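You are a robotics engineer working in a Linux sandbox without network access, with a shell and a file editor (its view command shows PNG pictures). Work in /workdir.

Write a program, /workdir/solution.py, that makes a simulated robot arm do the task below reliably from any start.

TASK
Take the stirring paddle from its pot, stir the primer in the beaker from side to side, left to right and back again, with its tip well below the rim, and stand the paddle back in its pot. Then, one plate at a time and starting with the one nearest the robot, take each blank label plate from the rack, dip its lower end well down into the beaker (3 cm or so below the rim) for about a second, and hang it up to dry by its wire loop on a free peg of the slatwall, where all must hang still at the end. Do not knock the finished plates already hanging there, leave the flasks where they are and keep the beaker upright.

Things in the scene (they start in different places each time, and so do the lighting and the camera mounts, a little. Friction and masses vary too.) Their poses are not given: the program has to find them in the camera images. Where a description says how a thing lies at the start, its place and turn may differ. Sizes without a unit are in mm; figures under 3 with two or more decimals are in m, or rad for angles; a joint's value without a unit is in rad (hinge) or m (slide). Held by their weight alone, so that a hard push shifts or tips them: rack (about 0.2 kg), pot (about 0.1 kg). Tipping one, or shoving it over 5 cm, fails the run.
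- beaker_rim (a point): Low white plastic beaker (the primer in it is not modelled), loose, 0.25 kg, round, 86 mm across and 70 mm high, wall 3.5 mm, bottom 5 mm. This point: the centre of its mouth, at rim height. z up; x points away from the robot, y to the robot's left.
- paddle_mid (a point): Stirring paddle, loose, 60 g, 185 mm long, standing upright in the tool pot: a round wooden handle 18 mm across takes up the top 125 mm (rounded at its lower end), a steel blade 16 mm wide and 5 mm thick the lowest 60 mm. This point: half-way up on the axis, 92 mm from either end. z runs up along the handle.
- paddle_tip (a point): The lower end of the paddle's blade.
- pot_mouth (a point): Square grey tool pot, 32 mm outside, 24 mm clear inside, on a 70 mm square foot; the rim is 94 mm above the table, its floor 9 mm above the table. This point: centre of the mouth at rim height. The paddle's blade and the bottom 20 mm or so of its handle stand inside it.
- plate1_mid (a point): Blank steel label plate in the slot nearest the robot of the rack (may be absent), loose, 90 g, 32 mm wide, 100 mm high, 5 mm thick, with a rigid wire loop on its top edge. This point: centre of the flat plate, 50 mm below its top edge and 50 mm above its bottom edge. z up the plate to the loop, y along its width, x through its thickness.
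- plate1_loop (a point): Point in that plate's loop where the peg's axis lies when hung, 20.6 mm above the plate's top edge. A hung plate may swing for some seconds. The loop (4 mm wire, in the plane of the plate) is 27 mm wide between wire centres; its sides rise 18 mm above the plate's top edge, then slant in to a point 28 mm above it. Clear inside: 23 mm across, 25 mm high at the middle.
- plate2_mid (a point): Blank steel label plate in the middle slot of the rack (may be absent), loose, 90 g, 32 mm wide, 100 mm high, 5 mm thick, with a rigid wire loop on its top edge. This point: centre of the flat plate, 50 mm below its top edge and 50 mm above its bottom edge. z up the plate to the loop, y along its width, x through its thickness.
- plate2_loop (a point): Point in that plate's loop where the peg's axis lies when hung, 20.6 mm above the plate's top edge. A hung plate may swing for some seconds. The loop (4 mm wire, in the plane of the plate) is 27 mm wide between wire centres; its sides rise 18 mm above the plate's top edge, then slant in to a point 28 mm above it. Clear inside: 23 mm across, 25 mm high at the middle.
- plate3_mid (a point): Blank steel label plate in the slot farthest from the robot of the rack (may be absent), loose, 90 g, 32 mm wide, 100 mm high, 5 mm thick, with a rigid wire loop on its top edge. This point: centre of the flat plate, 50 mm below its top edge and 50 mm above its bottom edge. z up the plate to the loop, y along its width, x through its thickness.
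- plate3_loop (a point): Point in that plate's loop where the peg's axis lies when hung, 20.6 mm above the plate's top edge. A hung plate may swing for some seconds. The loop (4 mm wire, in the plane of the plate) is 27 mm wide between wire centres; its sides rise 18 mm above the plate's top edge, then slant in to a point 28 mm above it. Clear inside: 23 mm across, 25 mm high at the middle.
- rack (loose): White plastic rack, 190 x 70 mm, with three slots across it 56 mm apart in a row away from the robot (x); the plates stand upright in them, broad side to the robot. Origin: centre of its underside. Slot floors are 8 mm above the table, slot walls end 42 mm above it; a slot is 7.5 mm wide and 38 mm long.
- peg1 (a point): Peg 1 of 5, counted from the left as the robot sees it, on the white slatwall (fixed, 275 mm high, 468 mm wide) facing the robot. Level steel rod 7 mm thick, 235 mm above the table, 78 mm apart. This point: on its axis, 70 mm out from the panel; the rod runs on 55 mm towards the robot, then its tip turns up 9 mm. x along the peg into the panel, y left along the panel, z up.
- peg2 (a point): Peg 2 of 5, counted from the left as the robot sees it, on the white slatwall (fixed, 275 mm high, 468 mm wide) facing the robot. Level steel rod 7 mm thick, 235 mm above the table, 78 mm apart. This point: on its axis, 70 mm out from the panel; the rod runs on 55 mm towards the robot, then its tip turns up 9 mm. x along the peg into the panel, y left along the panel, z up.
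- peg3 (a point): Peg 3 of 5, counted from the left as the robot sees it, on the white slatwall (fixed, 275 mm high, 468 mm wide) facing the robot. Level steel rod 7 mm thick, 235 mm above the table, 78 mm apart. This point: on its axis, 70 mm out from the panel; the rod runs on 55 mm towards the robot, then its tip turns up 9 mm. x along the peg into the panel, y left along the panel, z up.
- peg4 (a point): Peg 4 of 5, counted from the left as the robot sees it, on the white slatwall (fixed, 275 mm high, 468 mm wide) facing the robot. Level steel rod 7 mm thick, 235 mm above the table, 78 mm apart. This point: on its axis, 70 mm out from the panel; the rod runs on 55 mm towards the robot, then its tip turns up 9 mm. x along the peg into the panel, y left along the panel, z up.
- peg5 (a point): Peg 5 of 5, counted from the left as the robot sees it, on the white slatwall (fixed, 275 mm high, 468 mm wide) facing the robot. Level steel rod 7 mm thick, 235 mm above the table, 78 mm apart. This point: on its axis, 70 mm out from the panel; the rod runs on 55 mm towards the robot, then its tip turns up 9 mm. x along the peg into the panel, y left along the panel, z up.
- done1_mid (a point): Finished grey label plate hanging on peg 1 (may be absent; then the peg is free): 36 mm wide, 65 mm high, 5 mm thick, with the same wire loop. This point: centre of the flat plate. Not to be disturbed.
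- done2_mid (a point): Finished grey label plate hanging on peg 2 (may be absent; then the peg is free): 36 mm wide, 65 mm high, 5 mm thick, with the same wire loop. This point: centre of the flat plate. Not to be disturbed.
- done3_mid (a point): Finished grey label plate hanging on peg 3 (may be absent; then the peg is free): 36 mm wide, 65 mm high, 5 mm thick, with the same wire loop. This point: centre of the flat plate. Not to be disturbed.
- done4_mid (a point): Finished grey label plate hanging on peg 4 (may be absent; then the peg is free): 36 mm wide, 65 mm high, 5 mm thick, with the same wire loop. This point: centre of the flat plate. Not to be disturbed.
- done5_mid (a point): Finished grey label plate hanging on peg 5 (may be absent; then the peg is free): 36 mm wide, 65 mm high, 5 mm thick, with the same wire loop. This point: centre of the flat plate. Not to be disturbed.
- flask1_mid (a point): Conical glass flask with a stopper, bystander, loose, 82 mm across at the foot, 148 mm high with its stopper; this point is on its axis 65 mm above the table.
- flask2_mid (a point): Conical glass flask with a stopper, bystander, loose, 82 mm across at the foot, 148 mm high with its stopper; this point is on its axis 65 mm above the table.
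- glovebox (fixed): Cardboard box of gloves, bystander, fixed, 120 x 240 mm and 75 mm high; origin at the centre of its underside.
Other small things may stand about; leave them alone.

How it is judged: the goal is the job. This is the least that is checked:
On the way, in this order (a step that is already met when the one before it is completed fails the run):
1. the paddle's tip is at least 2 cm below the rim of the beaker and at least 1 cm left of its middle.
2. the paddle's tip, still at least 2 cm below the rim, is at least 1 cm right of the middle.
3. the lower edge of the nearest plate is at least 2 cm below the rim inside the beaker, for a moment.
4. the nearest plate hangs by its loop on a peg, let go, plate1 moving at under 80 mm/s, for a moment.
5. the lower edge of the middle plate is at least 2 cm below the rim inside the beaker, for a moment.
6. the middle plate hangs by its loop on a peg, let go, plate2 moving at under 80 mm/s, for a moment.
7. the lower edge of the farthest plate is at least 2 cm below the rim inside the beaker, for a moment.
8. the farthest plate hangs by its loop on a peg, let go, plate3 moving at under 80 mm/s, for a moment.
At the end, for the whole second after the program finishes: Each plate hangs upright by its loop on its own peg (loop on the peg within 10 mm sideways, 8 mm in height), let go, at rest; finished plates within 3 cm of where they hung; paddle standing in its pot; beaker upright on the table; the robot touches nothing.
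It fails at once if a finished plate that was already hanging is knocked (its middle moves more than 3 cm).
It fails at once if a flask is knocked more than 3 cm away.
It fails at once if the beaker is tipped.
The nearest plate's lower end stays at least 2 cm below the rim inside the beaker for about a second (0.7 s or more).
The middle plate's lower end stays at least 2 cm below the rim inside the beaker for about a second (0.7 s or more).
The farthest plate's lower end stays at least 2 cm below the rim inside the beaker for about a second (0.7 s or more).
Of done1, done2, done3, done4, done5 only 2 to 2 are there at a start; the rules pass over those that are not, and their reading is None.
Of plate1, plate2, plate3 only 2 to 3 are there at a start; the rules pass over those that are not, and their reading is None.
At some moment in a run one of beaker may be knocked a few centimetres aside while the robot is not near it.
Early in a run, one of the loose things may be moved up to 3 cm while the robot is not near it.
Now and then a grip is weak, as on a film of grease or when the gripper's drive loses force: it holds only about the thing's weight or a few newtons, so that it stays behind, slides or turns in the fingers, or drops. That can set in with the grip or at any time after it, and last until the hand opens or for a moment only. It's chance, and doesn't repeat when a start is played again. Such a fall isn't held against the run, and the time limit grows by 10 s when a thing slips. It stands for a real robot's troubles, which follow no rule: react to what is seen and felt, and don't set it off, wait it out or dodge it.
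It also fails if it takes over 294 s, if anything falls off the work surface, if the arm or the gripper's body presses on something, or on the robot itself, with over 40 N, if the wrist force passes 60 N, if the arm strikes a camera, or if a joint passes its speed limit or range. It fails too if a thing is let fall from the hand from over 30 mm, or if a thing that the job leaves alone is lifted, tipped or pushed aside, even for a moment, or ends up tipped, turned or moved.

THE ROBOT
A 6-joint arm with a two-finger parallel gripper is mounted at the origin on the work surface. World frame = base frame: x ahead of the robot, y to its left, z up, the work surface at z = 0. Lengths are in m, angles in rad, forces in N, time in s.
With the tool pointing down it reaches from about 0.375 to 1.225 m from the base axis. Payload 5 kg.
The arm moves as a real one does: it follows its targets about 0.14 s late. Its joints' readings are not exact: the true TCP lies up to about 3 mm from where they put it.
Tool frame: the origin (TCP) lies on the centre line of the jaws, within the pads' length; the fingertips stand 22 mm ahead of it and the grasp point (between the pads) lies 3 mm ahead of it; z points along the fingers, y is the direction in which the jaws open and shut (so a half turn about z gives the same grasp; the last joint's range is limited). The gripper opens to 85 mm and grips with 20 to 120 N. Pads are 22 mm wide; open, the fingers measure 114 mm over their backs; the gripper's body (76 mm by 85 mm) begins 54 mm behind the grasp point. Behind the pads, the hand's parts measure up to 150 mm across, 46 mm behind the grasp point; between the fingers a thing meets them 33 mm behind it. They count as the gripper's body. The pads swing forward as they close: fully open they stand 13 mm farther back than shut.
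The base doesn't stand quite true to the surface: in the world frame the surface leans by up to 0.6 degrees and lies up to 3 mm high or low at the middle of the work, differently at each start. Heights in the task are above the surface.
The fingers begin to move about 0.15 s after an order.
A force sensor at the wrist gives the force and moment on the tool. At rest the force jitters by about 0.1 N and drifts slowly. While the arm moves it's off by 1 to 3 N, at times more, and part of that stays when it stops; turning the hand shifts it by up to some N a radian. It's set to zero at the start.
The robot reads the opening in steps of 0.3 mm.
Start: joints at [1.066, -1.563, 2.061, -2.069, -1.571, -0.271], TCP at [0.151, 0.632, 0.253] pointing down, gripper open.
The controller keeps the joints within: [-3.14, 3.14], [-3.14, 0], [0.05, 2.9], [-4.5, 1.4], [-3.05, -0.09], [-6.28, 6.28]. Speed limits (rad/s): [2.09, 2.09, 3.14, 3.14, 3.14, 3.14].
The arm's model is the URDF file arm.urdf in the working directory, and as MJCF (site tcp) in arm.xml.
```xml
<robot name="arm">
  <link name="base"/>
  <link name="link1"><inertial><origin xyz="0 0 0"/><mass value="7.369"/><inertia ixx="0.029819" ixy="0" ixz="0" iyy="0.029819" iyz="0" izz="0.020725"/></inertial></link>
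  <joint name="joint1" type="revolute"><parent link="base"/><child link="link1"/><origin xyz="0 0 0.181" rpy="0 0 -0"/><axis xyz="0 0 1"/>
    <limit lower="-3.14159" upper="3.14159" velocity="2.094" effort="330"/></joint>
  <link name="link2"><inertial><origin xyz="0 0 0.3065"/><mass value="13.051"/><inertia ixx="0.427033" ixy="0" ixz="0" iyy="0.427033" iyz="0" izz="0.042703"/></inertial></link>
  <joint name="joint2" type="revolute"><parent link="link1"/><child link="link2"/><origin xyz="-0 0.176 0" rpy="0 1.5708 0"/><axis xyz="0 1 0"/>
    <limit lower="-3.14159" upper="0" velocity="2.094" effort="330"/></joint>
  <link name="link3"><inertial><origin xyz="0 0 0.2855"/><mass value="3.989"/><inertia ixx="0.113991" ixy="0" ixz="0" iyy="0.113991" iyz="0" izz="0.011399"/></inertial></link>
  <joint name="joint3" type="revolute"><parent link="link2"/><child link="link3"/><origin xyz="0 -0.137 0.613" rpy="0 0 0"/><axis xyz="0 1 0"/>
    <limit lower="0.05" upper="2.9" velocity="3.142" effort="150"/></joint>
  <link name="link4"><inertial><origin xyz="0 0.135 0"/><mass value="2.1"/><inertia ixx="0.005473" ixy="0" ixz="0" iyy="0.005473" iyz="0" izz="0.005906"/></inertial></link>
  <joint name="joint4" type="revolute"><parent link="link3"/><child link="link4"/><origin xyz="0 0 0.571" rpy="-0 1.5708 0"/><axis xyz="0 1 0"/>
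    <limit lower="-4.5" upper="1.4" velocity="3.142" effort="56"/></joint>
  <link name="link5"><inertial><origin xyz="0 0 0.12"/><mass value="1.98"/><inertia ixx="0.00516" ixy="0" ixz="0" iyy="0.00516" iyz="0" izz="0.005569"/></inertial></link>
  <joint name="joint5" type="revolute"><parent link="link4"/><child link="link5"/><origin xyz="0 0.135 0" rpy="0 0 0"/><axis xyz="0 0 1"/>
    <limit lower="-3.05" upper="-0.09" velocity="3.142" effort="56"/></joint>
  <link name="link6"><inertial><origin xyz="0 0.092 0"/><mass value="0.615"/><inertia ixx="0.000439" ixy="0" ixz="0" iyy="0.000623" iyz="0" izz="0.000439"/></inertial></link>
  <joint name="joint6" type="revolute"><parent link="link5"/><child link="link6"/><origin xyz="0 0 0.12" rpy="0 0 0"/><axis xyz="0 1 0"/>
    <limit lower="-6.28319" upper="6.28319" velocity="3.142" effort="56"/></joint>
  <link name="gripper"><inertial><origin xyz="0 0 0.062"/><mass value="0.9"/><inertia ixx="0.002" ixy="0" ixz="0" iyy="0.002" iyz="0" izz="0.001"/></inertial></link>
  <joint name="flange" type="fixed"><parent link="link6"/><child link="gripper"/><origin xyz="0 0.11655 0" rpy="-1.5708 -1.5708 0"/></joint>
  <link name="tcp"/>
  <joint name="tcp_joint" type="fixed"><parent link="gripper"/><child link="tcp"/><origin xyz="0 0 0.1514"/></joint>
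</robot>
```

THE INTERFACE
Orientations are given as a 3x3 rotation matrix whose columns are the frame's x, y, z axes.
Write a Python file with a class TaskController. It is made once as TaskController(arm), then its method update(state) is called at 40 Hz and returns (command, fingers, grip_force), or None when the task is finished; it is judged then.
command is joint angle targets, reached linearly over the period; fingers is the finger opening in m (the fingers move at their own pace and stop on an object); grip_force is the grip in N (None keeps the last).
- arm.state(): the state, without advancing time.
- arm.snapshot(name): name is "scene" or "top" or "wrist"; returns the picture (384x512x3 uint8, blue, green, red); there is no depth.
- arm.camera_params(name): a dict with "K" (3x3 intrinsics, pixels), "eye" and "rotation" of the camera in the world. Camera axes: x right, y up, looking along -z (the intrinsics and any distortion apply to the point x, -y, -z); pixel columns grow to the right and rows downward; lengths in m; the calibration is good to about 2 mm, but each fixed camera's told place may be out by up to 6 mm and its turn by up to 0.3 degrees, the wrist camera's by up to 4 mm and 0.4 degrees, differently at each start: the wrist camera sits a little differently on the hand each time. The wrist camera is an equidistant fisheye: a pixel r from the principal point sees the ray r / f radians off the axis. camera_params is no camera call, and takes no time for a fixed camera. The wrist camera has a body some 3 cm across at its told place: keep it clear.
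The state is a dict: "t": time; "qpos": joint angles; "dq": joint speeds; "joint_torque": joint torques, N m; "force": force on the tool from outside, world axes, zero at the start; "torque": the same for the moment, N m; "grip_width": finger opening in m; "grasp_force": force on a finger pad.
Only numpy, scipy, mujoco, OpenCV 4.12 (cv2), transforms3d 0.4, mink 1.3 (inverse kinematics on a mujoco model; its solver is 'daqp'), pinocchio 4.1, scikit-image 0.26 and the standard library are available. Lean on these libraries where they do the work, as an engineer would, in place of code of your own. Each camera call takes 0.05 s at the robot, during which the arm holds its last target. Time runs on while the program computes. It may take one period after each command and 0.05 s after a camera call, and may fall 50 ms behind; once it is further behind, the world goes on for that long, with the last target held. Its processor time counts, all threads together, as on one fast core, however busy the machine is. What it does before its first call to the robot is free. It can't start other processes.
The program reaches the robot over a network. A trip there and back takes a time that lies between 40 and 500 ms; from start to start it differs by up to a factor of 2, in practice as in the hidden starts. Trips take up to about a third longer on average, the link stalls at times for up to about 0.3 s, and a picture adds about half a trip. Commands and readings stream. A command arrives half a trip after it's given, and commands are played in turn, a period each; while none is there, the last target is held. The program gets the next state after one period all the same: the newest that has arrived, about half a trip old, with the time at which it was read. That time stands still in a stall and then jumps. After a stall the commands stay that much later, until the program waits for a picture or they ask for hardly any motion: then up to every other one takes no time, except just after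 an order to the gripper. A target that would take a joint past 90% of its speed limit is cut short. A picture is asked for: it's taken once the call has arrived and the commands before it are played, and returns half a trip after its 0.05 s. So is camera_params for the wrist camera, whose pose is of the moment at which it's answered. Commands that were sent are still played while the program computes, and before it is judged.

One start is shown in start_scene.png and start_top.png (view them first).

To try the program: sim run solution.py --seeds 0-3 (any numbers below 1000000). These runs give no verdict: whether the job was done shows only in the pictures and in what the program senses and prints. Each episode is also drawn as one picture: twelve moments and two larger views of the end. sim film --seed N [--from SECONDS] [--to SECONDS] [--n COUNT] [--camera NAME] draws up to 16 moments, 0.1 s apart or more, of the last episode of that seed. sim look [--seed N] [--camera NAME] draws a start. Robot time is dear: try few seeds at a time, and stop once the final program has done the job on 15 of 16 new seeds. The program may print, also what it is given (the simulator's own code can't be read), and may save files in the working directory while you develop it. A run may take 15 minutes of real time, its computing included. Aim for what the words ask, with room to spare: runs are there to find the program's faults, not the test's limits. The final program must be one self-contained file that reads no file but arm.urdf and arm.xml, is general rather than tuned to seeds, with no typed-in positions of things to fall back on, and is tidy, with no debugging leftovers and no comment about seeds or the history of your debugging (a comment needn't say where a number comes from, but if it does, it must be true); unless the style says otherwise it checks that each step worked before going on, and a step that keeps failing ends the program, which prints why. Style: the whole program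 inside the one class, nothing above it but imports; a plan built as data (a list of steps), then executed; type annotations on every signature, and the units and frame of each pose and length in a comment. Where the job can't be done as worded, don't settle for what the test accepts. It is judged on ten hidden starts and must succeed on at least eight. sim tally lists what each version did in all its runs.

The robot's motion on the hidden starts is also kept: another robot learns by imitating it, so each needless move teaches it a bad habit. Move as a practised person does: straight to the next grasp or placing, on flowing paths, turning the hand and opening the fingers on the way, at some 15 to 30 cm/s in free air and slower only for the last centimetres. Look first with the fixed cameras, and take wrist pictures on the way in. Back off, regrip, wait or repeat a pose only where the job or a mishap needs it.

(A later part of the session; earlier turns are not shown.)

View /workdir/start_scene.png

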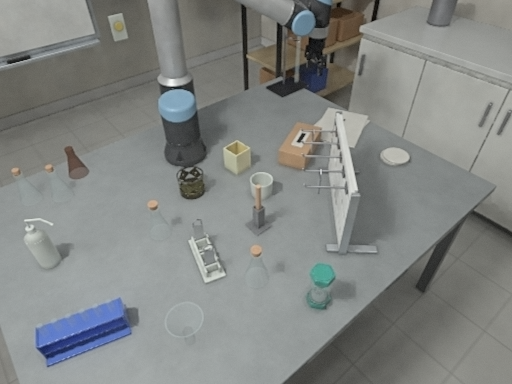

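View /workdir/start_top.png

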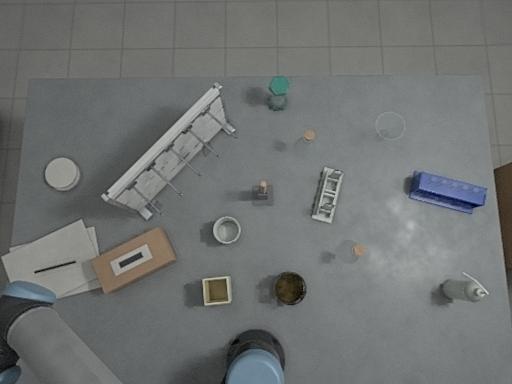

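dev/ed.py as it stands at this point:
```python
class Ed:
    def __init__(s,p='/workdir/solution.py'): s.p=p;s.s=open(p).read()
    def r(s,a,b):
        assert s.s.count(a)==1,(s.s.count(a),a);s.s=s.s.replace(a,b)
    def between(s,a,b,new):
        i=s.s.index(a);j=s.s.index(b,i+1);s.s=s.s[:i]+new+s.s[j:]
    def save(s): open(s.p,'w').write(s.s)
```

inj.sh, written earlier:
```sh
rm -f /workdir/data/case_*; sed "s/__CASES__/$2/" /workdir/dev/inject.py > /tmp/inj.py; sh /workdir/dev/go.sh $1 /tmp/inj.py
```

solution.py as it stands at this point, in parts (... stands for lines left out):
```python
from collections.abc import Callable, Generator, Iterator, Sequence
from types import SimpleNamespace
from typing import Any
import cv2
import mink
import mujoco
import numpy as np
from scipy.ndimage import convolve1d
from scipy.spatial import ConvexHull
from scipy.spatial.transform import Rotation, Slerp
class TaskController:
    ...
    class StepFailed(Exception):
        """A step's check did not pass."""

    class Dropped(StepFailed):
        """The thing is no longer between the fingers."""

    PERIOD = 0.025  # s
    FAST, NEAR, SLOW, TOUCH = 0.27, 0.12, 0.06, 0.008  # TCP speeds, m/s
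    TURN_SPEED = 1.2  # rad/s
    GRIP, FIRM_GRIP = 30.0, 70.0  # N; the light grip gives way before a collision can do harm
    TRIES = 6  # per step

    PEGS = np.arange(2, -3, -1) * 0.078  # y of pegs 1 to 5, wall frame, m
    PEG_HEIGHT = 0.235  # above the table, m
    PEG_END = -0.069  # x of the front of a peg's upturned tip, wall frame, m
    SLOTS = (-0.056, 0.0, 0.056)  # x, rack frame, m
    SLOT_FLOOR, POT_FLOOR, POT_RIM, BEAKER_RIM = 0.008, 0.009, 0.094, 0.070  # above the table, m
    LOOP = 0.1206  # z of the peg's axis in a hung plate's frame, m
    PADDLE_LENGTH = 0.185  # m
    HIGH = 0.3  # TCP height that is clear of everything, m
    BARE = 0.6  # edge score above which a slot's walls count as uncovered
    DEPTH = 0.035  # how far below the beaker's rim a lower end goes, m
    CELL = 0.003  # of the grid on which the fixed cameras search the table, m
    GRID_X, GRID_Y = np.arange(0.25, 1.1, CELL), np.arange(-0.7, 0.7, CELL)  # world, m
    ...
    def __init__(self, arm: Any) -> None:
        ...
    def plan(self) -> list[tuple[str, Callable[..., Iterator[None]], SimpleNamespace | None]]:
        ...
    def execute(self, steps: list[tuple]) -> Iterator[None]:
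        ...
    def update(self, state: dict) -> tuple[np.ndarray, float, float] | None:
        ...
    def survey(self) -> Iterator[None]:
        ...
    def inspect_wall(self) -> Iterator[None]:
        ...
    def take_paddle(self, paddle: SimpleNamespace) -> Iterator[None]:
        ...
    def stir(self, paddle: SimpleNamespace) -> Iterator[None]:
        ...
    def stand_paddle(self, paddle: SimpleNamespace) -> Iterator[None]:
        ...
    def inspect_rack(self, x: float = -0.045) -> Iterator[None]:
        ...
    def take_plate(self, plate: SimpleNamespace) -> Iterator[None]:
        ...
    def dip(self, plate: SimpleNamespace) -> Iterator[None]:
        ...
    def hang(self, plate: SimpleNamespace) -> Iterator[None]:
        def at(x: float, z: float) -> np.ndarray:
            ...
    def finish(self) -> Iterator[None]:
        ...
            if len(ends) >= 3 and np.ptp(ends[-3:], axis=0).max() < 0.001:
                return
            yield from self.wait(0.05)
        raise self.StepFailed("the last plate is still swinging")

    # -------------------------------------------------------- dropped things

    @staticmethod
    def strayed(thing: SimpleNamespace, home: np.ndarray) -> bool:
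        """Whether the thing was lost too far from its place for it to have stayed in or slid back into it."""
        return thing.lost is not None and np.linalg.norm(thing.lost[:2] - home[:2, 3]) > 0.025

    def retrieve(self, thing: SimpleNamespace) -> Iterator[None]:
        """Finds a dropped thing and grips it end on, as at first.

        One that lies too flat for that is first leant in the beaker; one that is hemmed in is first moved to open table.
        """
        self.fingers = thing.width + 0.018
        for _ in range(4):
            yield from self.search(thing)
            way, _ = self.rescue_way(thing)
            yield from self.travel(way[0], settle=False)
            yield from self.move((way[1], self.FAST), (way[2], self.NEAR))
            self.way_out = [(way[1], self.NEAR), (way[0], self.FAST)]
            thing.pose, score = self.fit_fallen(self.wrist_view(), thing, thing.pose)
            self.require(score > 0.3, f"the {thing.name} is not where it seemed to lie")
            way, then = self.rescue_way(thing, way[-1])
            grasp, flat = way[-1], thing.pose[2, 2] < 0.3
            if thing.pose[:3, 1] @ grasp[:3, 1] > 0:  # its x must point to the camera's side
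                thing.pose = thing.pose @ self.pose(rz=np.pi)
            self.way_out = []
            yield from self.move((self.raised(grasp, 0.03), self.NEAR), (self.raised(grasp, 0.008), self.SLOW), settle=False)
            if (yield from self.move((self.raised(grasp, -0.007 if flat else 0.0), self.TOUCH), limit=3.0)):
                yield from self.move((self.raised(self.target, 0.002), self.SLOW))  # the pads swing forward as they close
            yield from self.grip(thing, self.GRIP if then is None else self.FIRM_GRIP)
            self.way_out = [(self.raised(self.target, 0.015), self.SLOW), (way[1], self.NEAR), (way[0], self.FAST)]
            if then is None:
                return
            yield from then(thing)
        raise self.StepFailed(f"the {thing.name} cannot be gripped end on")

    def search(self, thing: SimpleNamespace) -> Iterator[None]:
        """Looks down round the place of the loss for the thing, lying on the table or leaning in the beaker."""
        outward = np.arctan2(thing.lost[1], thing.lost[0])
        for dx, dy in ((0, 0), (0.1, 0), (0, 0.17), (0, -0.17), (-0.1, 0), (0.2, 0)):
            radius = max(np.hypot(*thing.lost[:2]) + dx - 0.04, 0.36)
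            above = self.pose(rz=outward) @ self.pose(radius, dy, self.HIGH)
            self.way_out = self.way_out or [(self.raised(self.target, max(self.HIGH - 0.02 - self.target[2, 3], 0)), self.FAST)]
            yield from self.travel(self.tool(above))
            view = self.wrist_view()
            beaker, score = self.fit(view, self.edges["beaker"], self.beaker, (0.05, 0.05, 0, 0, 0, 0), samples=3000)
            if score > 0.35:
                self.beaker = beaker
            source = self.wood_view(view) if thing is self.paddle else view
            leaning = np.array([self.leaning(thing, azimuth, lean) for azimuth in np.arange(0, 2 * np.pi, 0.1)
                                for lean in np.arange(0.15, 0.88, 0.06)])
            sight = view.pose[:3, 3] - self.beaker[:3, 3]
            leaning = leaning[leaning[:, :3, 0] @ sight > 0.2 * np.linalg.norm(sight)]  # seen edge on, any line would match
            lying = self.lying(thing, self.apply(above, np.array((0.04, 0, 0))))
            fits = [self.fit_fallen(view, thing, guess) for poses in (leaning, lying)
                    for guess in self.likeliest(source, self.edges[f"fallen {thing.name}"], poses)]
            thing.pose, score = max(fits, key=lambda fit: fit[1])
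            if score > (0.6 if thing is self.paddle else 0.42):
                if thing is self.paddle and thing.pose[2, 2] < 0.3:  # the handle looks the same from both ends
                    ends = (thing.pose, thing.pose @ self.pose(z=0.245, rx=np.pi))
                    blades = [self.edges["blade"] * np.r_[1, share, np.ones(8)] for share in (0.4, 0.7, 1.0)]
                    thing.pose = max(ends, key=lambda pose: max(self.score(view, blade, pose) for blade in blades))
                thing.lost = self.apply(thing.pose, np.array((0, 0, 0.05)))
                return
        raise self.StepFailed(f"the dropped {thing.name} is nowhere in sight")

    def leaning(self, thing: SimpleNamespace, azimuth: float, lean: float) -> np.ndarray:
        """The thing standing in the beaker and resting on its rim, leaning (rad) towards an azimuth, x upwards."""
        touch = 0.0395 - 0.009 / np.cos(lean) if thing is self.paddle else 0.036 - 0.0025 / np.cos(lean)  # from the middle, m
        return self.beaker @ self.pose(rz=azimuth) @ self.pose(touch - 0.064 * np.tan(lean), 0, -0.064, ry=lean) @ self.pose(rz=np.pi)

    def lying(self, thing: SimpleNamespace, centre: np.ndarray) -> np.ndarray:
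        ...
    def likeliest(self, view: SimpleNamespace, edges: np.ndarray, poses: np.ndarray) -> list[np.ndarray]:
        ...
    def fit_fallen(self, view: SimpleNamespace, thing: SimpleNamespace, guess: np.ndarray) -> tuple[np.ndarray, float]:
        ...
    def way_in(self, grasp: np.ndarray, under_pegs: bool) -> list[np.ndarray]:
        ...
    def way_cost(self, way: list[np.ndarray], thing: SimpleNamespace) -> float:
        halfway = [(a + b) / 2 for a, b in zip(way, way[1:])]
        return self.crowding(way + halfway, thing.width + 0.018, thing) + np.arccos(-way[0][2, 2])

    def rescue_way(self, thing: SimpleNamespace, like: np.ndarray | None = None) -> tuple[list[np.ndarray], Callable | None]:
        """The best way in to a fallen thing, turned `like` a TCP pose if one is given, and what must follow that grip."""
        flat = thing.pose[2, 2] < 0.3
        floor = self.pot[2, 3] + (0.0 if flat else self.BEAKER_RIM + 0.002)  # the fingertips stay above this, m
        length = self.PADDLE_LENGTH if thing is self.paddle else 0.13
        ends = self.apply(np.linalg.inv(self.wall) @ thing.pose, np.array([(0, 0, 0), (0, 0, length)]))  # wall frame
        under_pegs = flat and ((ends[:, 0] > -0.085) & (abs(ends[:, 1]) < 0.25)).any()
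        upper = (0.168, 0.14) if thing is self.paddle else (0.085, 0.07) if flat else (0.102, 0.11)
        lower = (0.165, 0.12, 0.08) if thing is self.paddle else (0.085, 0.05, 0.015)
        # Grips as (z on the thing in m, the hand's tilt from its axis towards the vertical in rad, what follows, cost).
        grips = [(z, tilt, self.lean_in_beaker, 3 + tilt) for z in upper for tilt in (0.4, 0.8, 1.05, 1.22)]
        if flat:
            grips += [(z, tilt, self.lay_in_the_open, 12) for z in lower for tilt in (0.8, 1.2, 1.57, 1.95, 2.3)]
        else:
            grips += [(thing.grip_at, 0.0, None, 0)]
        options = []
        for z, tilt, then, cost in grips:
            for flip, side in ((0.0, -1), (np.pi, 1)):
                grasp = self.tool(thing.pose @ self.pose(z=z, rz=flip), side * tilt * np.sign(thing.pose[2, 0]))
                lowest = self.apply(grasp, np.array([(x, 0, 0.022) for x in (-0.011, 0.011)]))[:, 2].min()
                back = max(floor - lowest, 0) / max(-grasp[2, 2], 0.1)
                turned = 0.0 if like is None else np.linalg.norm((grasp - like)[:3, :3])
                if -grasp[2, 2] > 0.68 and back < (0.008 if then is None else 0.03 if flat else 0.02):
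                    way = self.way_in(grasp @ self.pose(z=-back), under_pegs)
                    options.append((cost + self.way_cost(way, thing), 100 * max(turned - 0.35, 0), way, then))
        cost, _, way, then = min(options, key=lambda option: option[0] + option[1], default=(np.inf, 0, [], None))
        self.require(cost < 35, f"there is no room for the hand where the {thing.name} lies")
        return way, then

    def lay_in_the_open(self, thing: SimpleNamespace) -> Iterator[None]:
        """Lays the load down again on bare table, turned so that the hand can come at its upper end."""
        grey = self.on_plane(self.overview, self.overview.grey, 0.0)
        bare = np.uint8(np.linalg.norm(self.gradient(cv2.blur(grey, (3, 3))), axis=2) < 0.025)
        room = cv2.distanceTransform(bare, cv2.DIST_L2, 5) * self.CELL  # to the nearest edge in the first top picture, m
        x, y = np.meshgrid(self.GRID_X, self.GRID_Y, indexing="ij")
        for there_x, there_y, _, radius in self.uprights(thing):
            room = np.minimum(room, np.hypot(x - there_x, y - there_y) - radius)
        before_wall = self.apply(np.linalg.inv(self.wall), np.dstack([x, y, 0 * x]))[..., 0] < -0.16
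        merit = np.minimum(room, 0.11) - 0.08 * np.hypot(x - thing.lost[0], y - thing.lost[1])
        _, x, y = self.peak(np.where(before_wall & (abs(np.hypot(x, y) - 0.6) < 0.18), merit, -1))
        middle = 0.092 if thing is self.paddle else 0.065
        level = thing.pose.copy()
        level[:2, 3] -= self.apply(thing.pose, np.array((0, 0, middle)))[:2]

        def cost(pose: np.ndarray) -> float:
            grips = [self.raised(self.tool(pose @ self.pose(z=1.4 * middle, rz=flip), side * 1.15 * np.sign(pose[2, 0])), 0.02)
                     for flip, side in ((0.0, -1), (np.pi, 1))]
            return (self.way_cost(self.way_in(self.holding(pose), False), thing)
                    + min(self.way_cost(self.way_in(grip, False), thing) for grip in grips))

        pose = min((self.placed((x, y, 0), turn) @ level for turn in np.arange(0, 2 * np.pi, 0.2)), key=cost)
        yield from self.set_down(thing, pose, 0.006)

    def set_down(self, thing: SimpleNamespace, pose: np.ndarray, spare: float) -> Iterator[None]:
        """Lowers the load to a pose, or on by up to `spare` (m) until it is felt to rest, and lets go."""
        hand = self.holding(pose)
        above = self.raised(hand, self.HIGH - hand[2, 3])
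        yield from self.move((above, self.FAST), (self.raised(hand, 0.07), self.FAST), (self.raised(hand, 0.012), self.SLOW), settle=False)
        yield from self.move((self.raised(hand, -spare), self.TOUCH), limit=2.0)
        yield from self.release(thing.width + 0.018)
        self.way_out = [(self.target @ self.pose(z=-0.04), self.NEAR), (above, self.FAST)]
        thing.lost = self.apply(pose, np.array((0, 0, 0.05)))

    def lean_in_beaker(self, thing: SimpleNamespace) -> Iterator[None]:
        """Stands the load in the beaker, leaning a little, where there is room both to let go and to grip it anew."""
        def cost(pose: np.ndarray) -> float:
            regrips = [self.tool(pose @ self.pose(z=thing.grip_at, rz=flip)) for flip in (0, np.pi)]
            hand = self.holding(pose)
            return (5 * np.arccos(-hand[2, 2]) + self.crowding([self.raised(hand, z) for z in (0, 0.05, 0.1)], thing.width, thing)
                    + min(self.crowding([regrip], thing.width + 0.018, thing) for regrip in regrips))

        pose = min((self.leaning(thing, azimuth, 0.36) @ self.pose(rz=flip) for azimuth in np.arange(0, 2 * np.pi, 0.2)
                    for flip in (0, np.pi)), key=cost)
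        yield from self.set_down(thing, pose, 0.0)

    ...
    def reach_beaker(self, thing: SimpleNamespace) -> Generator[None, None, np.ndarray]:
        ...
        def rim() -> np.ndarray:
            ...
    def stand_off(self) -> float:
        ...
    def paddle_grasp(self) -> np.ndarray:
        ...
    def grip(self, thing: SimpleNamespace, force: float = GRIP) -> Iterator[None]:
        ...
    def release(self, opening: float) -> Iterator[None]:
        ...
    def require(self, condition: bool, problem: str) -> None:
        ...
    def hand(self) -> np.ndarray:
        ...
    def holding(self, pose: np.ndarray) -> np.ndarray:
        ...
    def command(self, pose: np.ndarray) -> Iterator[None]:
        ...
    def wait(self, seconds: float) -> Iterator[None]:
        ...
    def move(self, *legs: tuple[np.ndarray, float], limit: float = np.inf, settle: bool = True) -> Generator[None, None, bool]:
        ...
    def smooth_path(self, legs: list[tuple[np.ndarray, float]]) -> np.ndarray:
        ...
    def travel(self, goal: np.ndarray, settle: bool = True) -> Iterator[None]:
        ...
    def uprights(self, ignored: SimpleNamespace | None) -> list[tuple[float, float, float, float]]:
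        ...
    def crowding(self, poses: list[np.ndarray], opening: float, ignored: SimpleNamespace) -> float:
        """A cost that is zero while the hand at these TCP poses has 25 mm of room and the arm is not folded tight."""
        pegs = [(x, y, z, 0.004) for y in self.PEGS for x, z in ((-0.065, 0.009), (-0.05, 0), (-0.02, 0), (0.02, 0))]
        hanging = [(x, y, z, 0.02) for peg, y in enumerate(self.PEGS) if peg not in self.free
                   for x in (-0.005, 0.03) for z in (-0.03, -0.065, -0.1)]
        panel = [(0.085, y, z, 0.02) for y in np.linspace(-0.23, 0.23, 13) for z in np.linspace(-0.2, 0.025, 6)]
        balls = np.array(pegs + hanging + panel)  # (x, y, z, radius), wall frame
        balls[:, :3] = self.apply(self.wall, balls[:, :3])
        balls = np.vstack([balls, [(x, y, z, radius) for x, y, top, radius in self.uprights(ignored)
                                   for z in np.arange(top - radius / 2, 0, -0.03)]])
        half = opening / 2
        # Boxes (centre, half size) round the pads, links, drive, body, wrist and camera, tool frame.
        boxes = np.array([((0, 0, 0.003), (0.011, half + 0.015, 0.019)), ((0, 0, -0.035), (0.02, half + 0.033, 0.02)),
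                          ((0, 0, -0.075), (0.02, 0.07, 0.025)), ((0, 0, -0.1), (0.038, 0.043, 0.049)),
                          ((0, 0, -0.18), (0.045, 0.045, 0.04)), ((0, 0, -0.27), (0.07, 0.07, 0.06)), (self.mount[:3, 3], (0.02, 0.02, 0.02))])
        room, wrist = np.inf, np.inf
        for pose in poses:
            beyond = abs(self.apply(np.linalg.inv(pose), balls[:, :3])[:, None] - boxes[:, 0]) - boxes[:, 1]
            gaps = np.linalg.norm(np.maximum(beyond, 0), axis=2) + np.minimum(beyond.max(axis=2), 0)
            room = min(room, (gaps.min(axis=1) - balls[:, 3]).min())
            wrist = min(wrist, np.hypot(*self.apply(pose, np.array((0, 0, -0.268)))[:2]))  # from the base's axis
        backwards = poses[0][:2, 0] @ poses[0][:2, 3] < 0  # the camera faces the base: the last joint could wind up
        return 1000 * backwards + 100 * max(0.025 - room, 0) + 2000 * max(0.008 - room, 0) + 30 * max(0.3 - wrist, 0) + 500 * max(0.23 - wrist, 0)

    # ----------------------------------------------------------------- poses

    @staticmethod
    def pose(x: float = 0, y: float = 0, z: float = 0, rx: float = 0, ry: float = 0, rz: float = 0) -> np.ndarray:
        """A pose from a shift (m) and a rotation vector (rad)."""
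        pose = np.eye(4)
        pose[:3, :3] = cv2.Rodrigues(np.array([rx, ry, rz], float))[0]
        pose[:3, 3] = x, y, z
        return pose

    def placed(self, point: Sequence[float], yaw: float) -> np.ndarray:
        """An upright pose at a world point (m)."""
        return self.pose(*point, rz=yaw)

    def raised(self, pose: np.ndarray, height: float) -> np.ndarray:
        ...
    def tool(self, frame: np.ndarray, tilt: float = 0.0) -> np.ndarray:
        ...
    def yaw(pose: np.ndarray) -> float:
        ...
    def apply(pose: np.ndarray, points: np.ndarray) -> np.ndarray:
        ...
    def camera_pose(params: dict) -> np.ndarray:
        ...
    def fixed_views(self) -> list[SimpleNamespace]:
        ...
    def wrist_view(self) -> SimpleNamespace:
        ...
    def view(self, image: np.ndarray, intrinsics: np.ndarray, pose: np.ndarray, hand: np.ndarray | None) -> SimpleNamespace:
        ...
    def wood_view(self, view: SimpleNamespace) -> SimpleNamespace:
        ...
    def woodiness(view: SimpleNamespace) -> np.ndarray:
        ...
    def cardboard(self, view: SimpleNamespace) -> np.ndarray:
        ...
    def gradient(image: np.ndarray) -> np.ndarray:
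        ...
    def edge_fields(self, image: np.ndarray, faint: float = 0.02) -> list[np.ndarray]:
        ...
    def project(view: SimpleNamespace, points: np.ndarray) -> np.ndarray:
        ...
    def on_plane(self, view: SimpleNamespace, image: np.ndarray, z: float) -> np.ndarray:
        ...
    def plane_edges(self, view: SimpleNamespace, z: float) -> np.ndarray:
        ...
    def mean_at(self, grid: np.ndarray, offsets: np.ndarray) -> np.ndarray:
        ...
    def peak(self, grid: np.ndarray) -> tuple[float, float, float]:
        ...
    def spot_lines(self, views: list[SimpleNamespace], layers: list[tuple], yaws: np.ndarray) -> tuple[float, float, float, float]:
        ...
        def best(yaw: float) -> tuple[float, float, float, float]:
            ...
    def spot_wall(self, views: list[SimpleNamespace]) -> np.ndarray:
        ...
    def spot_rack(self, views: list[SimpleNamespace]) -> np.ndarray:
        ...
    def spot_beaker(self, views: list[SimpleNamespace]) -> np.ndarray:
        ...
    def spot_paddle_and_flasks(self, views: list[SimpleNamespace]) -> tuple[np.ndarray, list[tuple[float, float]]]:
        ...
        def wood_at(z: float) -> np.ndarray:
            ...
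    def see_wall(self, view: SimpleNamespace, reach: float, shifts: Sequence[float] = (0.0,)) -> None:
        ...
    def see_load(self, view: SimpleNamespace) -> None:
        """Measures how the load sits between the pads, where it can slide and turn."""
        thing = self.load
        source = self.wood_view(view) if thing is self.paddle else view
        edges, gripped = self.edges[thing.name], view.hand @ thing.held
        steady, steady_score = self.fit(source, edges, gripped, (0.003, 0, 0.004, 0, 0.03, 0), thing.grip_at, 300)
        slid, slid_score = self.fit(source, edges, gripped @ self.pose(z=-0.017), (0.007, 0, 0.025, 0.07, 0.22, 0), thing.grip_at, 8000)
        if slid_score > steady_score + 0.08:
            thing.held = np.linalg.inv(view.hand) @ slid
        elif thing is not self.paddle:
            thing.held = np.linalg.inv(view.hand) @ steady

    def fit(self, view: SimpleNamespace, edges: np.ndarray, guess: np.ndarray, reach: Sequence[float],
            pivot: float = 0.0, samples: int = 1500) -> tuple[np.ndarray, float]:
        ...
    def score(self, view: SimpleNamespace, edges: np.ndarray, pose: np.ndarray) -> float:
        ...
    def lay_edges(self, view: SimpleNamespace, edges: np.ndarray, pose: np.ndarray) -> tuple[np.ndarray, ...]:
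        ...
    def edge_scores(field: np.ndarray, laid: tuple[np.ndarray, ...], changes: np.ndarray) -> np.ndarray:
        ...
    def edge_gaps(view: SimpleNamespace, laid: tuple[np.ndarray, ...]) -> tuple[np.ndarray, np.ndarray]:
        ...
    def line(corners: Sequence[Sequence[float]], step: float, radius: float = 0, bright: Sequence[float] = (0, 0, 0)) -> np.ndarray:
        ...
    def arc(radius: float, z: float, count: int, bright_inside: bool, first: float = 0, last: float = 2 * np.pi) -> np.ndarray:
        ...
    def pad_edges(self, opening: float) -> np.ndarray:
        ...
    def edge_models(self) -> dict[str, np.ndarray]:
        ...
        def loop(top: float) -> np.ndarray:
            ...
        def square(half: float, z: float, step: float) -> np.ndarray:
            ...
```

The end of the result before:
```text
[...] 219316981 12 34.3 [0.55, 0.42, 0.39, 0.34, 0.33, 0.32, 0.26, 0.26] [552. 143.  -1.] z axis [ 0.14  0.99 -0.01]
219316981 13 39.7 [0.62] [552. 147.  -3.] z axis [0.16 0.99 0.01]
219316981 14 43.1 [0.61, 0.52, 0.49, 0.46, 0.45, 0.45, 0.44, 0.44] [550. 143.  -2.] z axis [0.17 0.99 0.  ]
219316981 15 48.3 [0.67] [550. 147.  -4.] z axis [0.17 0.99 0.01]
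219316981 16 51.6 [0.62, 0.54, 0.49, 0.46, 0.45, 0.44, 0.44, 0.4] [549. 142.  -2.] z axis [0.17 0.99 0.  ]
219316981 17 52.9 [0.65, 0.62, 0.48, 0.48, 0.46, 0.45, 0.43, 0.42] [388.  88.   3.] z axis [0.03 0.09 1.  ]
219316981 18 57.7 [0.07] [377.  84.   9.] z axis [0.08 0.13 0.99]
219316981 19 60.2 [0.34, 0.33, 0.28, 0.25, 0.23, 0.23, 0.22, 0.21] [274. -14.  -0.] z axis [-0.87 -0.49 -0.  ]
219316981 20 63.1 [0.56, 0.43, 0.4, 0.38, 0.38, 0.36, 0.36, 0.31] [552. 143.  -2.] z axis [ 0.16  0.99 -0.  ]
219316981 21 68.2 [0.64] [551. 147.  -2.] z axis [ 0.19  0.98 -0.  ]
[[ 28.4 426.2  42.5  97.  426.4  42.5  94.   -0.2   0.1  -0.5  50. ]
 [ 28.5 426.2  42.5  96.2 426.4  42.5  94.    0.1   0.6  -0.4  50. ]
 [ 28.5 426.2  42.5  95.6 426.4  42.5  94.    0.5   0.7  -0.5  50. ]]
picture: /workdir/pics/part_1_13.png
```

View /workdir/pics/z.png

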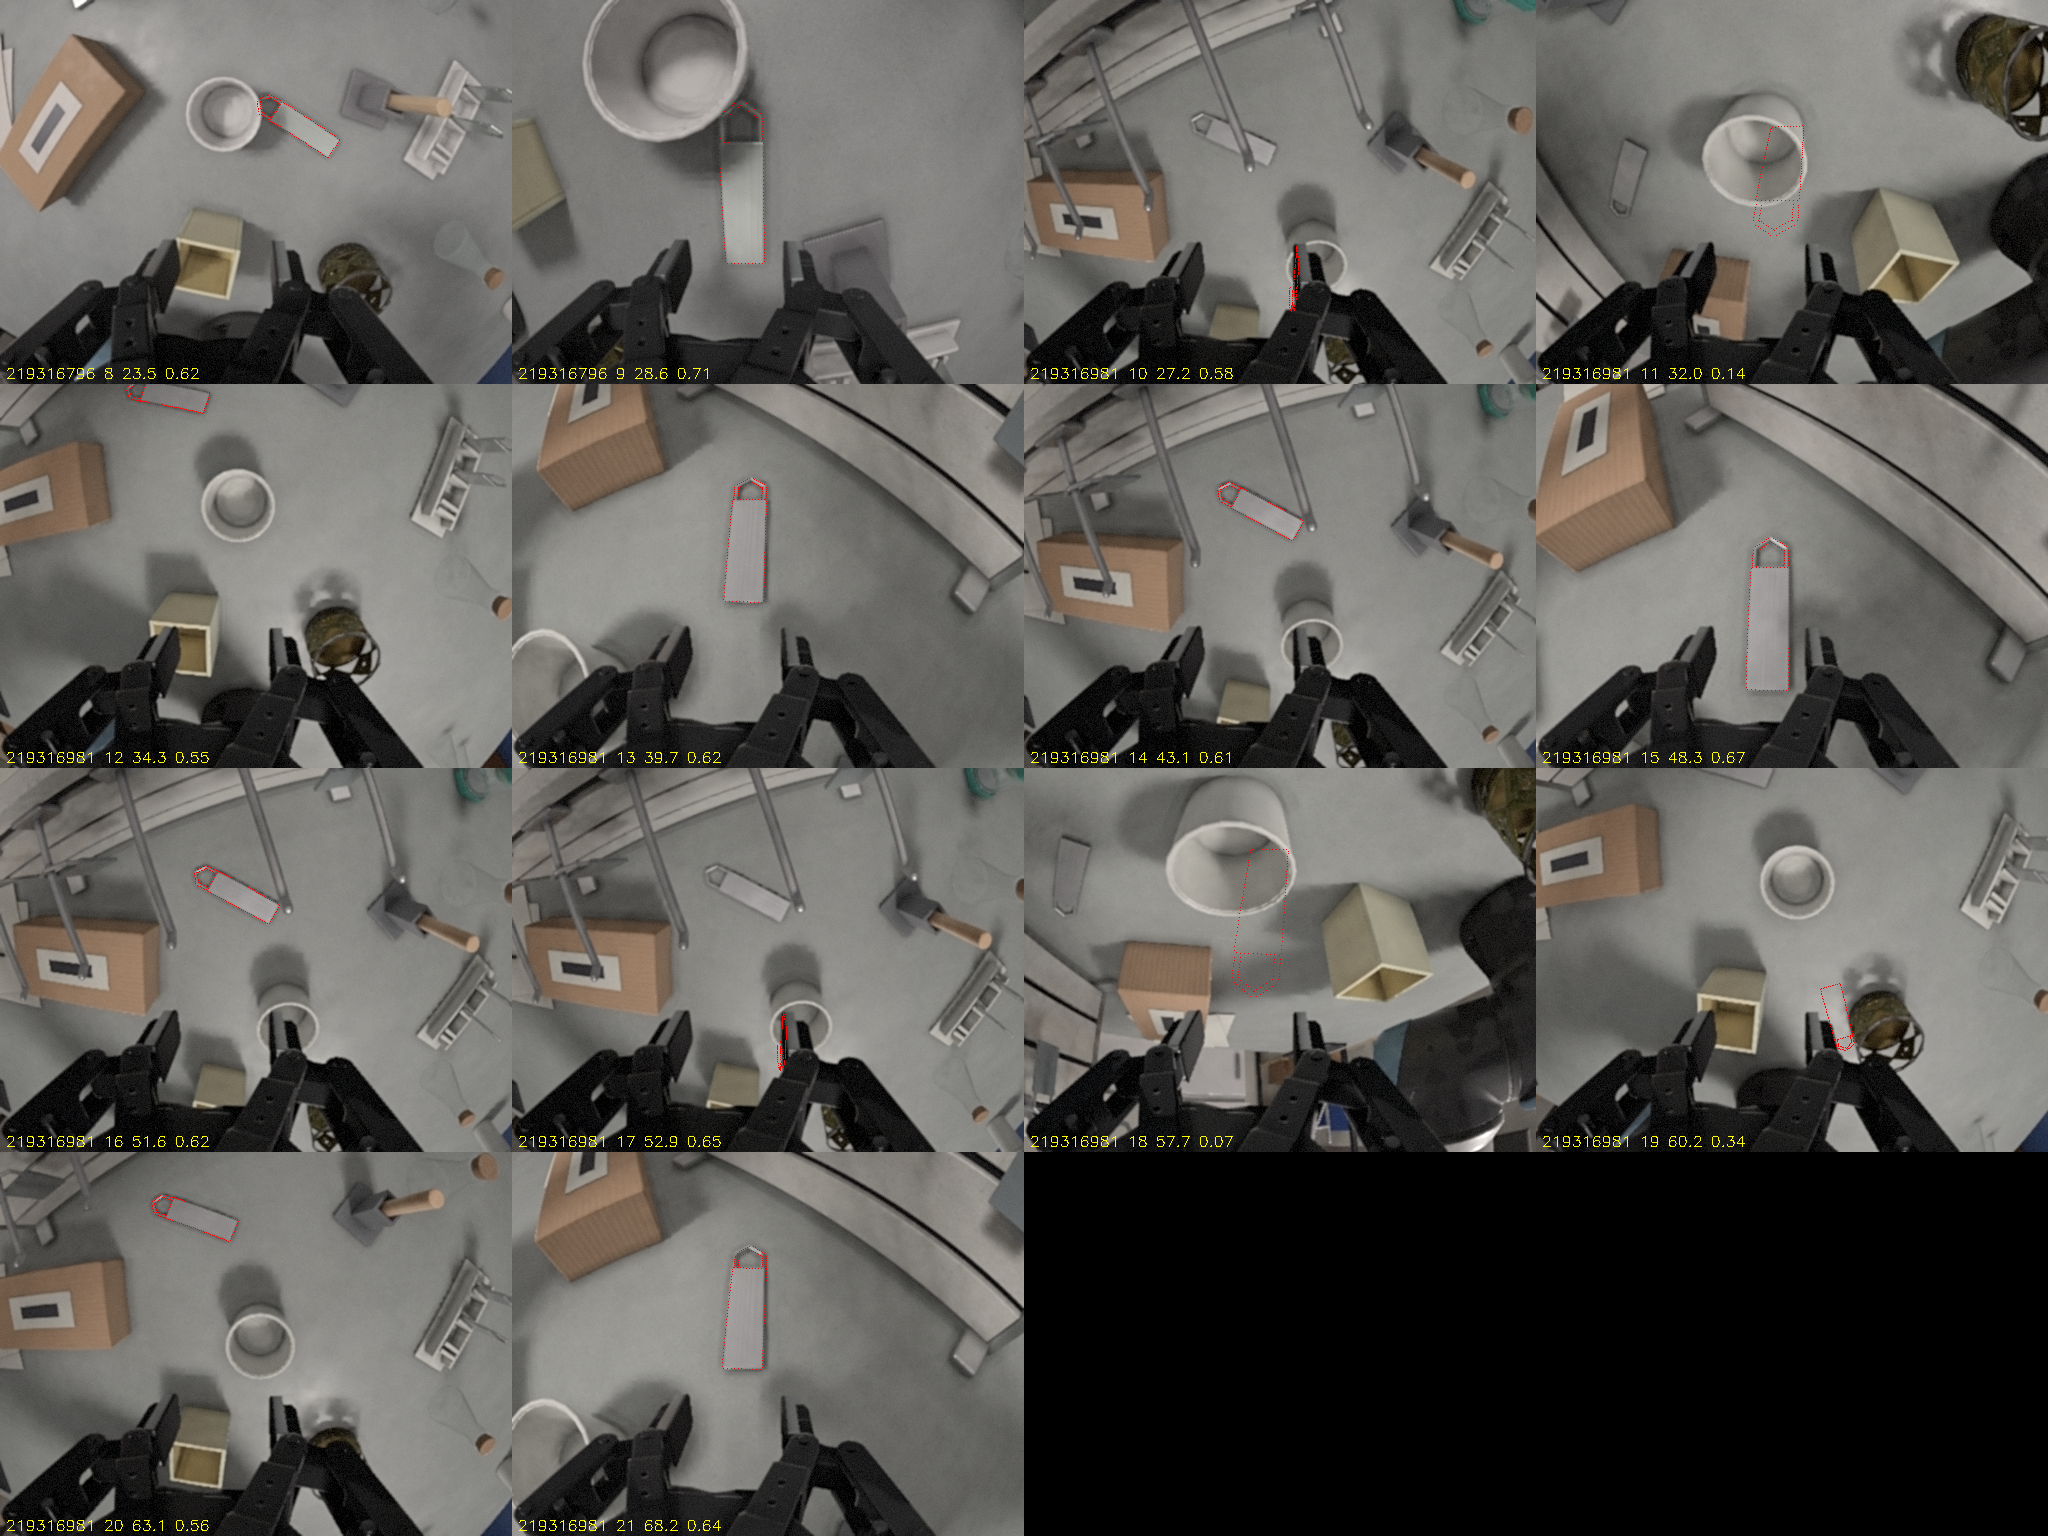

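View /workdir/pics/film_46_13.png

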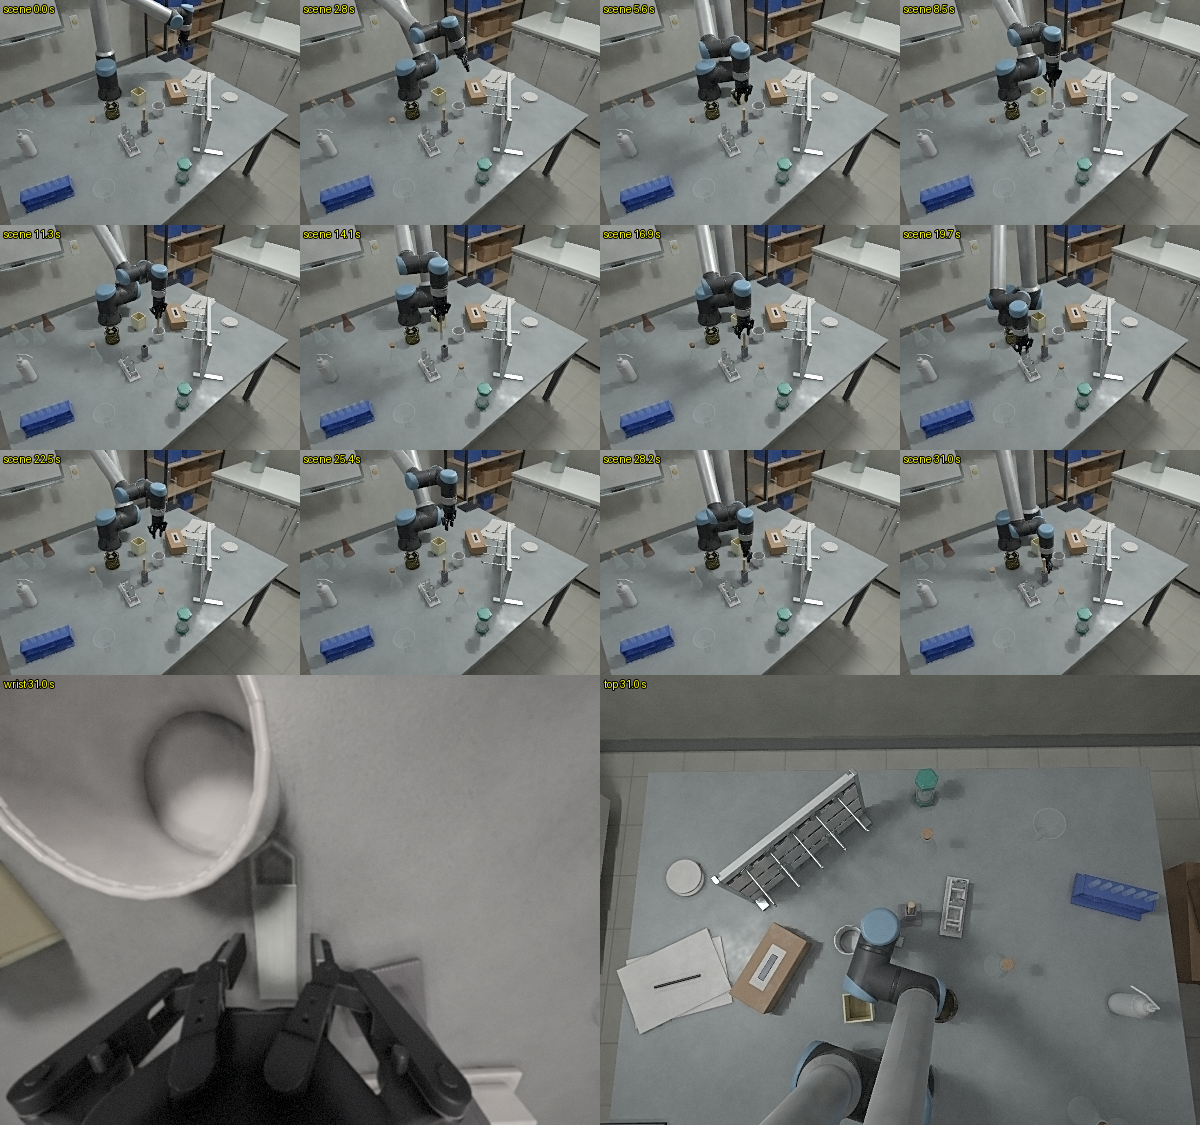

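```bash
cd /workdir/dev; python - <<'E'
from ed import Ed
e=Ed()
e.between("        # Boxes (centre, half size)","        room, wrist = np.inf",'''        # Rounded boxes (centre, half size, rounding) for the pads, links, drive, body, wrist and camera, tool frame.
        boxes = np.array([(0, 0, 0.003, 0.011, half + 0.013, 0.019, 0), (0, 0, -0.035, 0.014, half + 0.027, 0.014, 0.006),
                          (0, 0, -0.075, 0.012, 0.062, 0.017, 0.008), (0, 0, -0.1, 0.028, 0.033, 0.039, 0.01),
                          (0, 0, -0.2, 0, 0, 0.04, 0.048), (0, 0, -0.268, 0, 0, 0, 0.075), (*self.mount[:3, 3], 0, 0, 0, 0.026)])
''')
e.r("[:, None] - boxes[:, 0]) - boxes[:, 1]","[:, None] - boxes[:, :3]) - boxes[:, 3:6]")
e.r("np.minimum(beyond.max(axis=2), 0)\n","np.minimum(beyond.max(axis=2), 0) - boxes[:, 6]\n")
e.r('''        self.require(cost < 35, f"there''','''        self.require(cost < (28 if like is None else 35), f"there''')
e.r("for tilt in (0.8, 1.2, 1.57, 1.95, 2.3)]","for tilt in np.linspace(0.77, 2.37, 9)]")
e.r('''            source = self.wood_view(view) if thing is self.paddle else view
            leaning =''','''            source = self.wood_view(view) if thing is self.paddle else view
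            fingertips = int(self.project(view, self.apply(view.hand, np.array((0.011, 0, 0.025))))[1])  # picture row
            for field in source.fields:
                field[fingertips:] = 0
            leaning =''')
e.r('''            sight = view.pose[:3, 3] - self.beaker[:3, 3]
            leaning = leaning[leaning[:, :3, 0] @ sight > 0.2 * np.linalg.norm(sight)]  # seen edge on, any line would match
''','''            leaning = leaning[self.facing(view, leaning) > 0.25]
''')
e.r('''            thing.pose, score = max(fits, key=lambda fit: fit[1])
''','''            thing.pose, score = max(fits, key=lambda fit: fit[1] * (self.facing(view, fit[0]) > 0.2))
''')
e.r('''    def leaning(''','''    @staticmethod
    def facing(view: SimpleNamespace, poses: np.ndarray) -> np.ndarray:
        """How squarely the camera sees the things' x side, up to 1; edge on, any line would match a plate."""
        sight = view.pose[:3, 3] - poses[..., :3, 3]
        return (poses[..., :3, 0] * sight).sum(axis=-1) / np.linalg.norm(sight, axis=-1)

    def leaning(''')
e.r('''(self.raised(grasp, 0.008), self.SLOW), settle=False)
            if (yield from self.move((self.raised(grasp, -0.007 if flat else 0.0), self.TOUCH), limit=3.0)):
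                yield from self.move((self.raised(self.target, 0.002), self.SLOW))  # the pads swing forward as they close
''','''(self.raised(grasp, 0.012), self.SLOW), (self.raised(grasp, 0.006), 0.02))
            end = (self.raised(grasp, -0.005), self.CREEP) if flat else (grasp, self.TOUCH)
            if (yield from self.move(end, limit=2.0)):
                yield from self.move((self.raised(self.target, 0.0015), self.SLOW))  # the pads swing forward as they close
''')
e.r("        floor = self.pot[2, 3] + (0.0 if flat else self.BEAKER_RIM + 0.002)  # the fingertips stay above this, m\n",
"""        thickness = 0.018 if thing is self.paddle else 0.005
        floor = thing.pose[2, 3] - thickness / 2 if flat else self.beaker[2, 3] + 0.002  # the fingertips stay above this z, m
""")
e.r("FAST, NEAR, SLOW, TOUCH = 0.27, 0.12, 0.06, 0.008","FAST, NEAR, SLOW, TOUCH, CREEP = 0.27, 0.12, 0.06, 0.008, 0.003")
e.r("(self.raised(hand, 0.012), self.SLOW), settle=False)\n        yield from self.move((self.raised(hand, -spare), self.TOUCH), limit=2.0)",
"(self.raised(hand, 0.015), self.SLOW),\n                             (self.raised(hand, 0.006), 0.02))\n        yield from self.move((self.raised(hand, -spare), self.CREEP), limit=2.0)")
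e.r("pose, 0.006)","pose, 0.0)")
e.r("self.fingers = thing.width + 0.018\n        for","self.fingers = thing.width + self.PLAY\n        for")
e.s=e.s.replace("thing.width + 0.018","thing.width + self.PLAY")
e.r("    BARE =","    PLAY = 0.014  # by how much the jaws are wider than a fallen thing, m\n    BARE =")
e.r("    def set_down(self, thing: SimpleNamespace, pose: np.ndarray, spare: float)","    def set_down(self, thing: SimpleNamespace, pose: np.ndarray)")
e.r("Lowers the load to a pose, or on by up to `spare` (m) until it is felt to rest, and lets go.","Lowers the load to a pose, or until it is felt to rest, and lets go.")
e.r("(self.raised(hand, -spare), self.CREEP)","(self.raised(hand, 0.002), self.CREEP)")
e.s=e.s.replace("self.set_down(thing, pose, 0.0)","self.set_down(thing, pose)")
e.save()
E
cd ..; sed -i 's/1<=s.op<=24/1<=s.op<=s.case[2]/' dev/inject.py;  sh dev/inj.sh 10-15 "[('dip',1.3,10),('dip',3.4,70),('stir',3.0,100),('hang',0.9,10),('sta',0.9,10),('dip',1.0,10)]"
```

```text
seed 10: ran (28.67 s, 10.93 s of it while the program computed)
  peaks (forces smoothed over 0.04 s; joint_speed as a share of its limit): {'wrist_N': 2.21, 'joint_speed': 0.47}
  printed:
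    LOG 219519772
    CASE ('stir', 3.0, 100)
    13.3 s: could not stand the paddle in its pot: the paddle slipped out of the fingers
    14.6 s: could not take the paddle: there is no room for the hand where the paddle lies
    17.0 s: could not take the paddle: there is no room for the hand where the paddle lies
    18.9 s: could not take the paddle: there is no room for the hand where the paddle lies
    20.9 s: could not take the paddle: there is no room for the hand where the paddle lies
    22.8 s: could not take the paddle: there is no room for the hand where the paddle lies
    25.2 s: could not take the paddle: there is no room for the hand where the paddle lies
    Stopping: the step 'take the paddle' failed 6 times.
seed 11: stopped at 40.03 s: the force at the wrist passed 60 N (40.03 s, 3.7 s of it while the program computed)
  peaks (forces smoothed over 0.04 s; joint_speed as a share of its limit): {'wrist_N': 63.27, 'joint_speed': 0.51}
  printed:
    LOG 219519780
    CASE ('dip', 3.4, 70)
    25.1 s: could not hang plate 1: the plate slipped out of the fingers
    26.4 s: could not take plate 1: there is no room for the hand where the plate lies
seed 12: stopped at 110.49 s: the force at the wrist passed 60 N (110.49 s, 12.82 s of it while the program computed)
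  peaks (forces smoothed over 0.04 s; joint_speed as a share of its limit): {'wrist_N': 60.3, 'joint_speed': 0.48}
  printed:
    LOG 219519673
    CASE ('dip', 1.3, 10)
    21.6 s: could not dip plate 1: the plate slipped out of the fingers
    85.7 s: could not take plate 1: the plate cannot be gripped end on
    94.6 s: could not take plate 1: the plate is not where it seemed to lie
    97.0 s: could not take plate 1: there is no room for the hand where the plate lies
seed 13: ran (96.9 s, 12.47 s of it while the program computed)
  peaks (forces smoothed over 0.04 s; joint_speed as a share of its limit): {'wrist_N': 13.61, 'joint_speed': 0.58}
  printed:
    LOG 219519950
    CASE ('hang', 0.9, 10)
    25.5 s: could not hang plate 1: the plate slipped out of the fingers
    36.0 s: could not take plate 1: the fingers closed to 28 mm
    47.4 s: could not take plate 1: the fingers closed to 28 mm
    59.6 s: could not take plate 1: the fingers closed to 28 mm
    71.6 s: could not take plate 1: the fingers closed to 28 mm
    83.9 s: could not take plate 1: the fingers closed to 28 mm
    95.3 s: could not take plate 1: the fingers closed to 28 mm
    Stopping: the step 'take plate 1' failed 6 times.
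seed 14: ran (251.74 s, 32.44 s of it while the program computed)
  peaks (forces smoothed over 0.04 s; joint_speed as a share of its limit): {'wrist_N': 6.9, 'joint_speed': 0.47}
  printed:
    LOG 219592580
    CASE ('sta', 0.9, 10)
    13.7 s: could not stand the paddle in its pot: the paddle slipped out of the fingers
    18.7 s: could not take the paddle: the paddle is not where it seemed to lie
    25.1 s: could not take the paddle: the paddle is not where it seemed to lie
    80.9 s: could not take the paddle: the paddle cannot be gripped end on
    138.5 s: could not take the paddle: the paddle cannot be gripped end on
    193.7 s: could not take the paddle: the paddle cannot be gripped end on
    250.0 s: could not take the paddle: the paddle cannot be gripped end on
    Stopping: the step 'take the paddle' failed 6 times.
seed 15: ran (117.75 s, 14.07 s of it while the program computed)
  peaks (forces smoothed over 0.04 s; joint_speed as a share of its limit): {'wrist_N': 2.97, 'joint_speed': 0.51}
  printed:
    LOG 219602382
    CASE ('dip', 1.0, 10)
    21.5 s: could not dip plate 1: the plate slipped out of the fingers
    44.3 s: could not take plate 1: the fingers closed to 0 mm
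    58.9 s: could not take plate 1: the fingers closed to 0 mm
    72.9 s: could not take plate 1: the fingers closed to 0 mm
    87.3 s: could not take plate 1: the fingers closed to 0 mm
    101.7 s: could not take plate 1: the fingers closed to 0 mm
    116.2 s: could not take plate 1: the fingers closed to 0 mm
    Stopping: the step 'take plate 1' failed 6 times.
seed 10 drawn, picture: /workdir/pics/film_52_10.png
seed 11 drawn, picture: /workdir/pics/film_52_11.png
seed 12 drawn, picture: /workdir/pics/film_52_12.png
seed 13 drawn, picture: /workdir/pics/film_52_13.png
seed 14 drawn, picture: /workdir/pics/film_52_14.png
seed 15 drawn, picture: /workdir/pics/film_52_15.png
6 run
```

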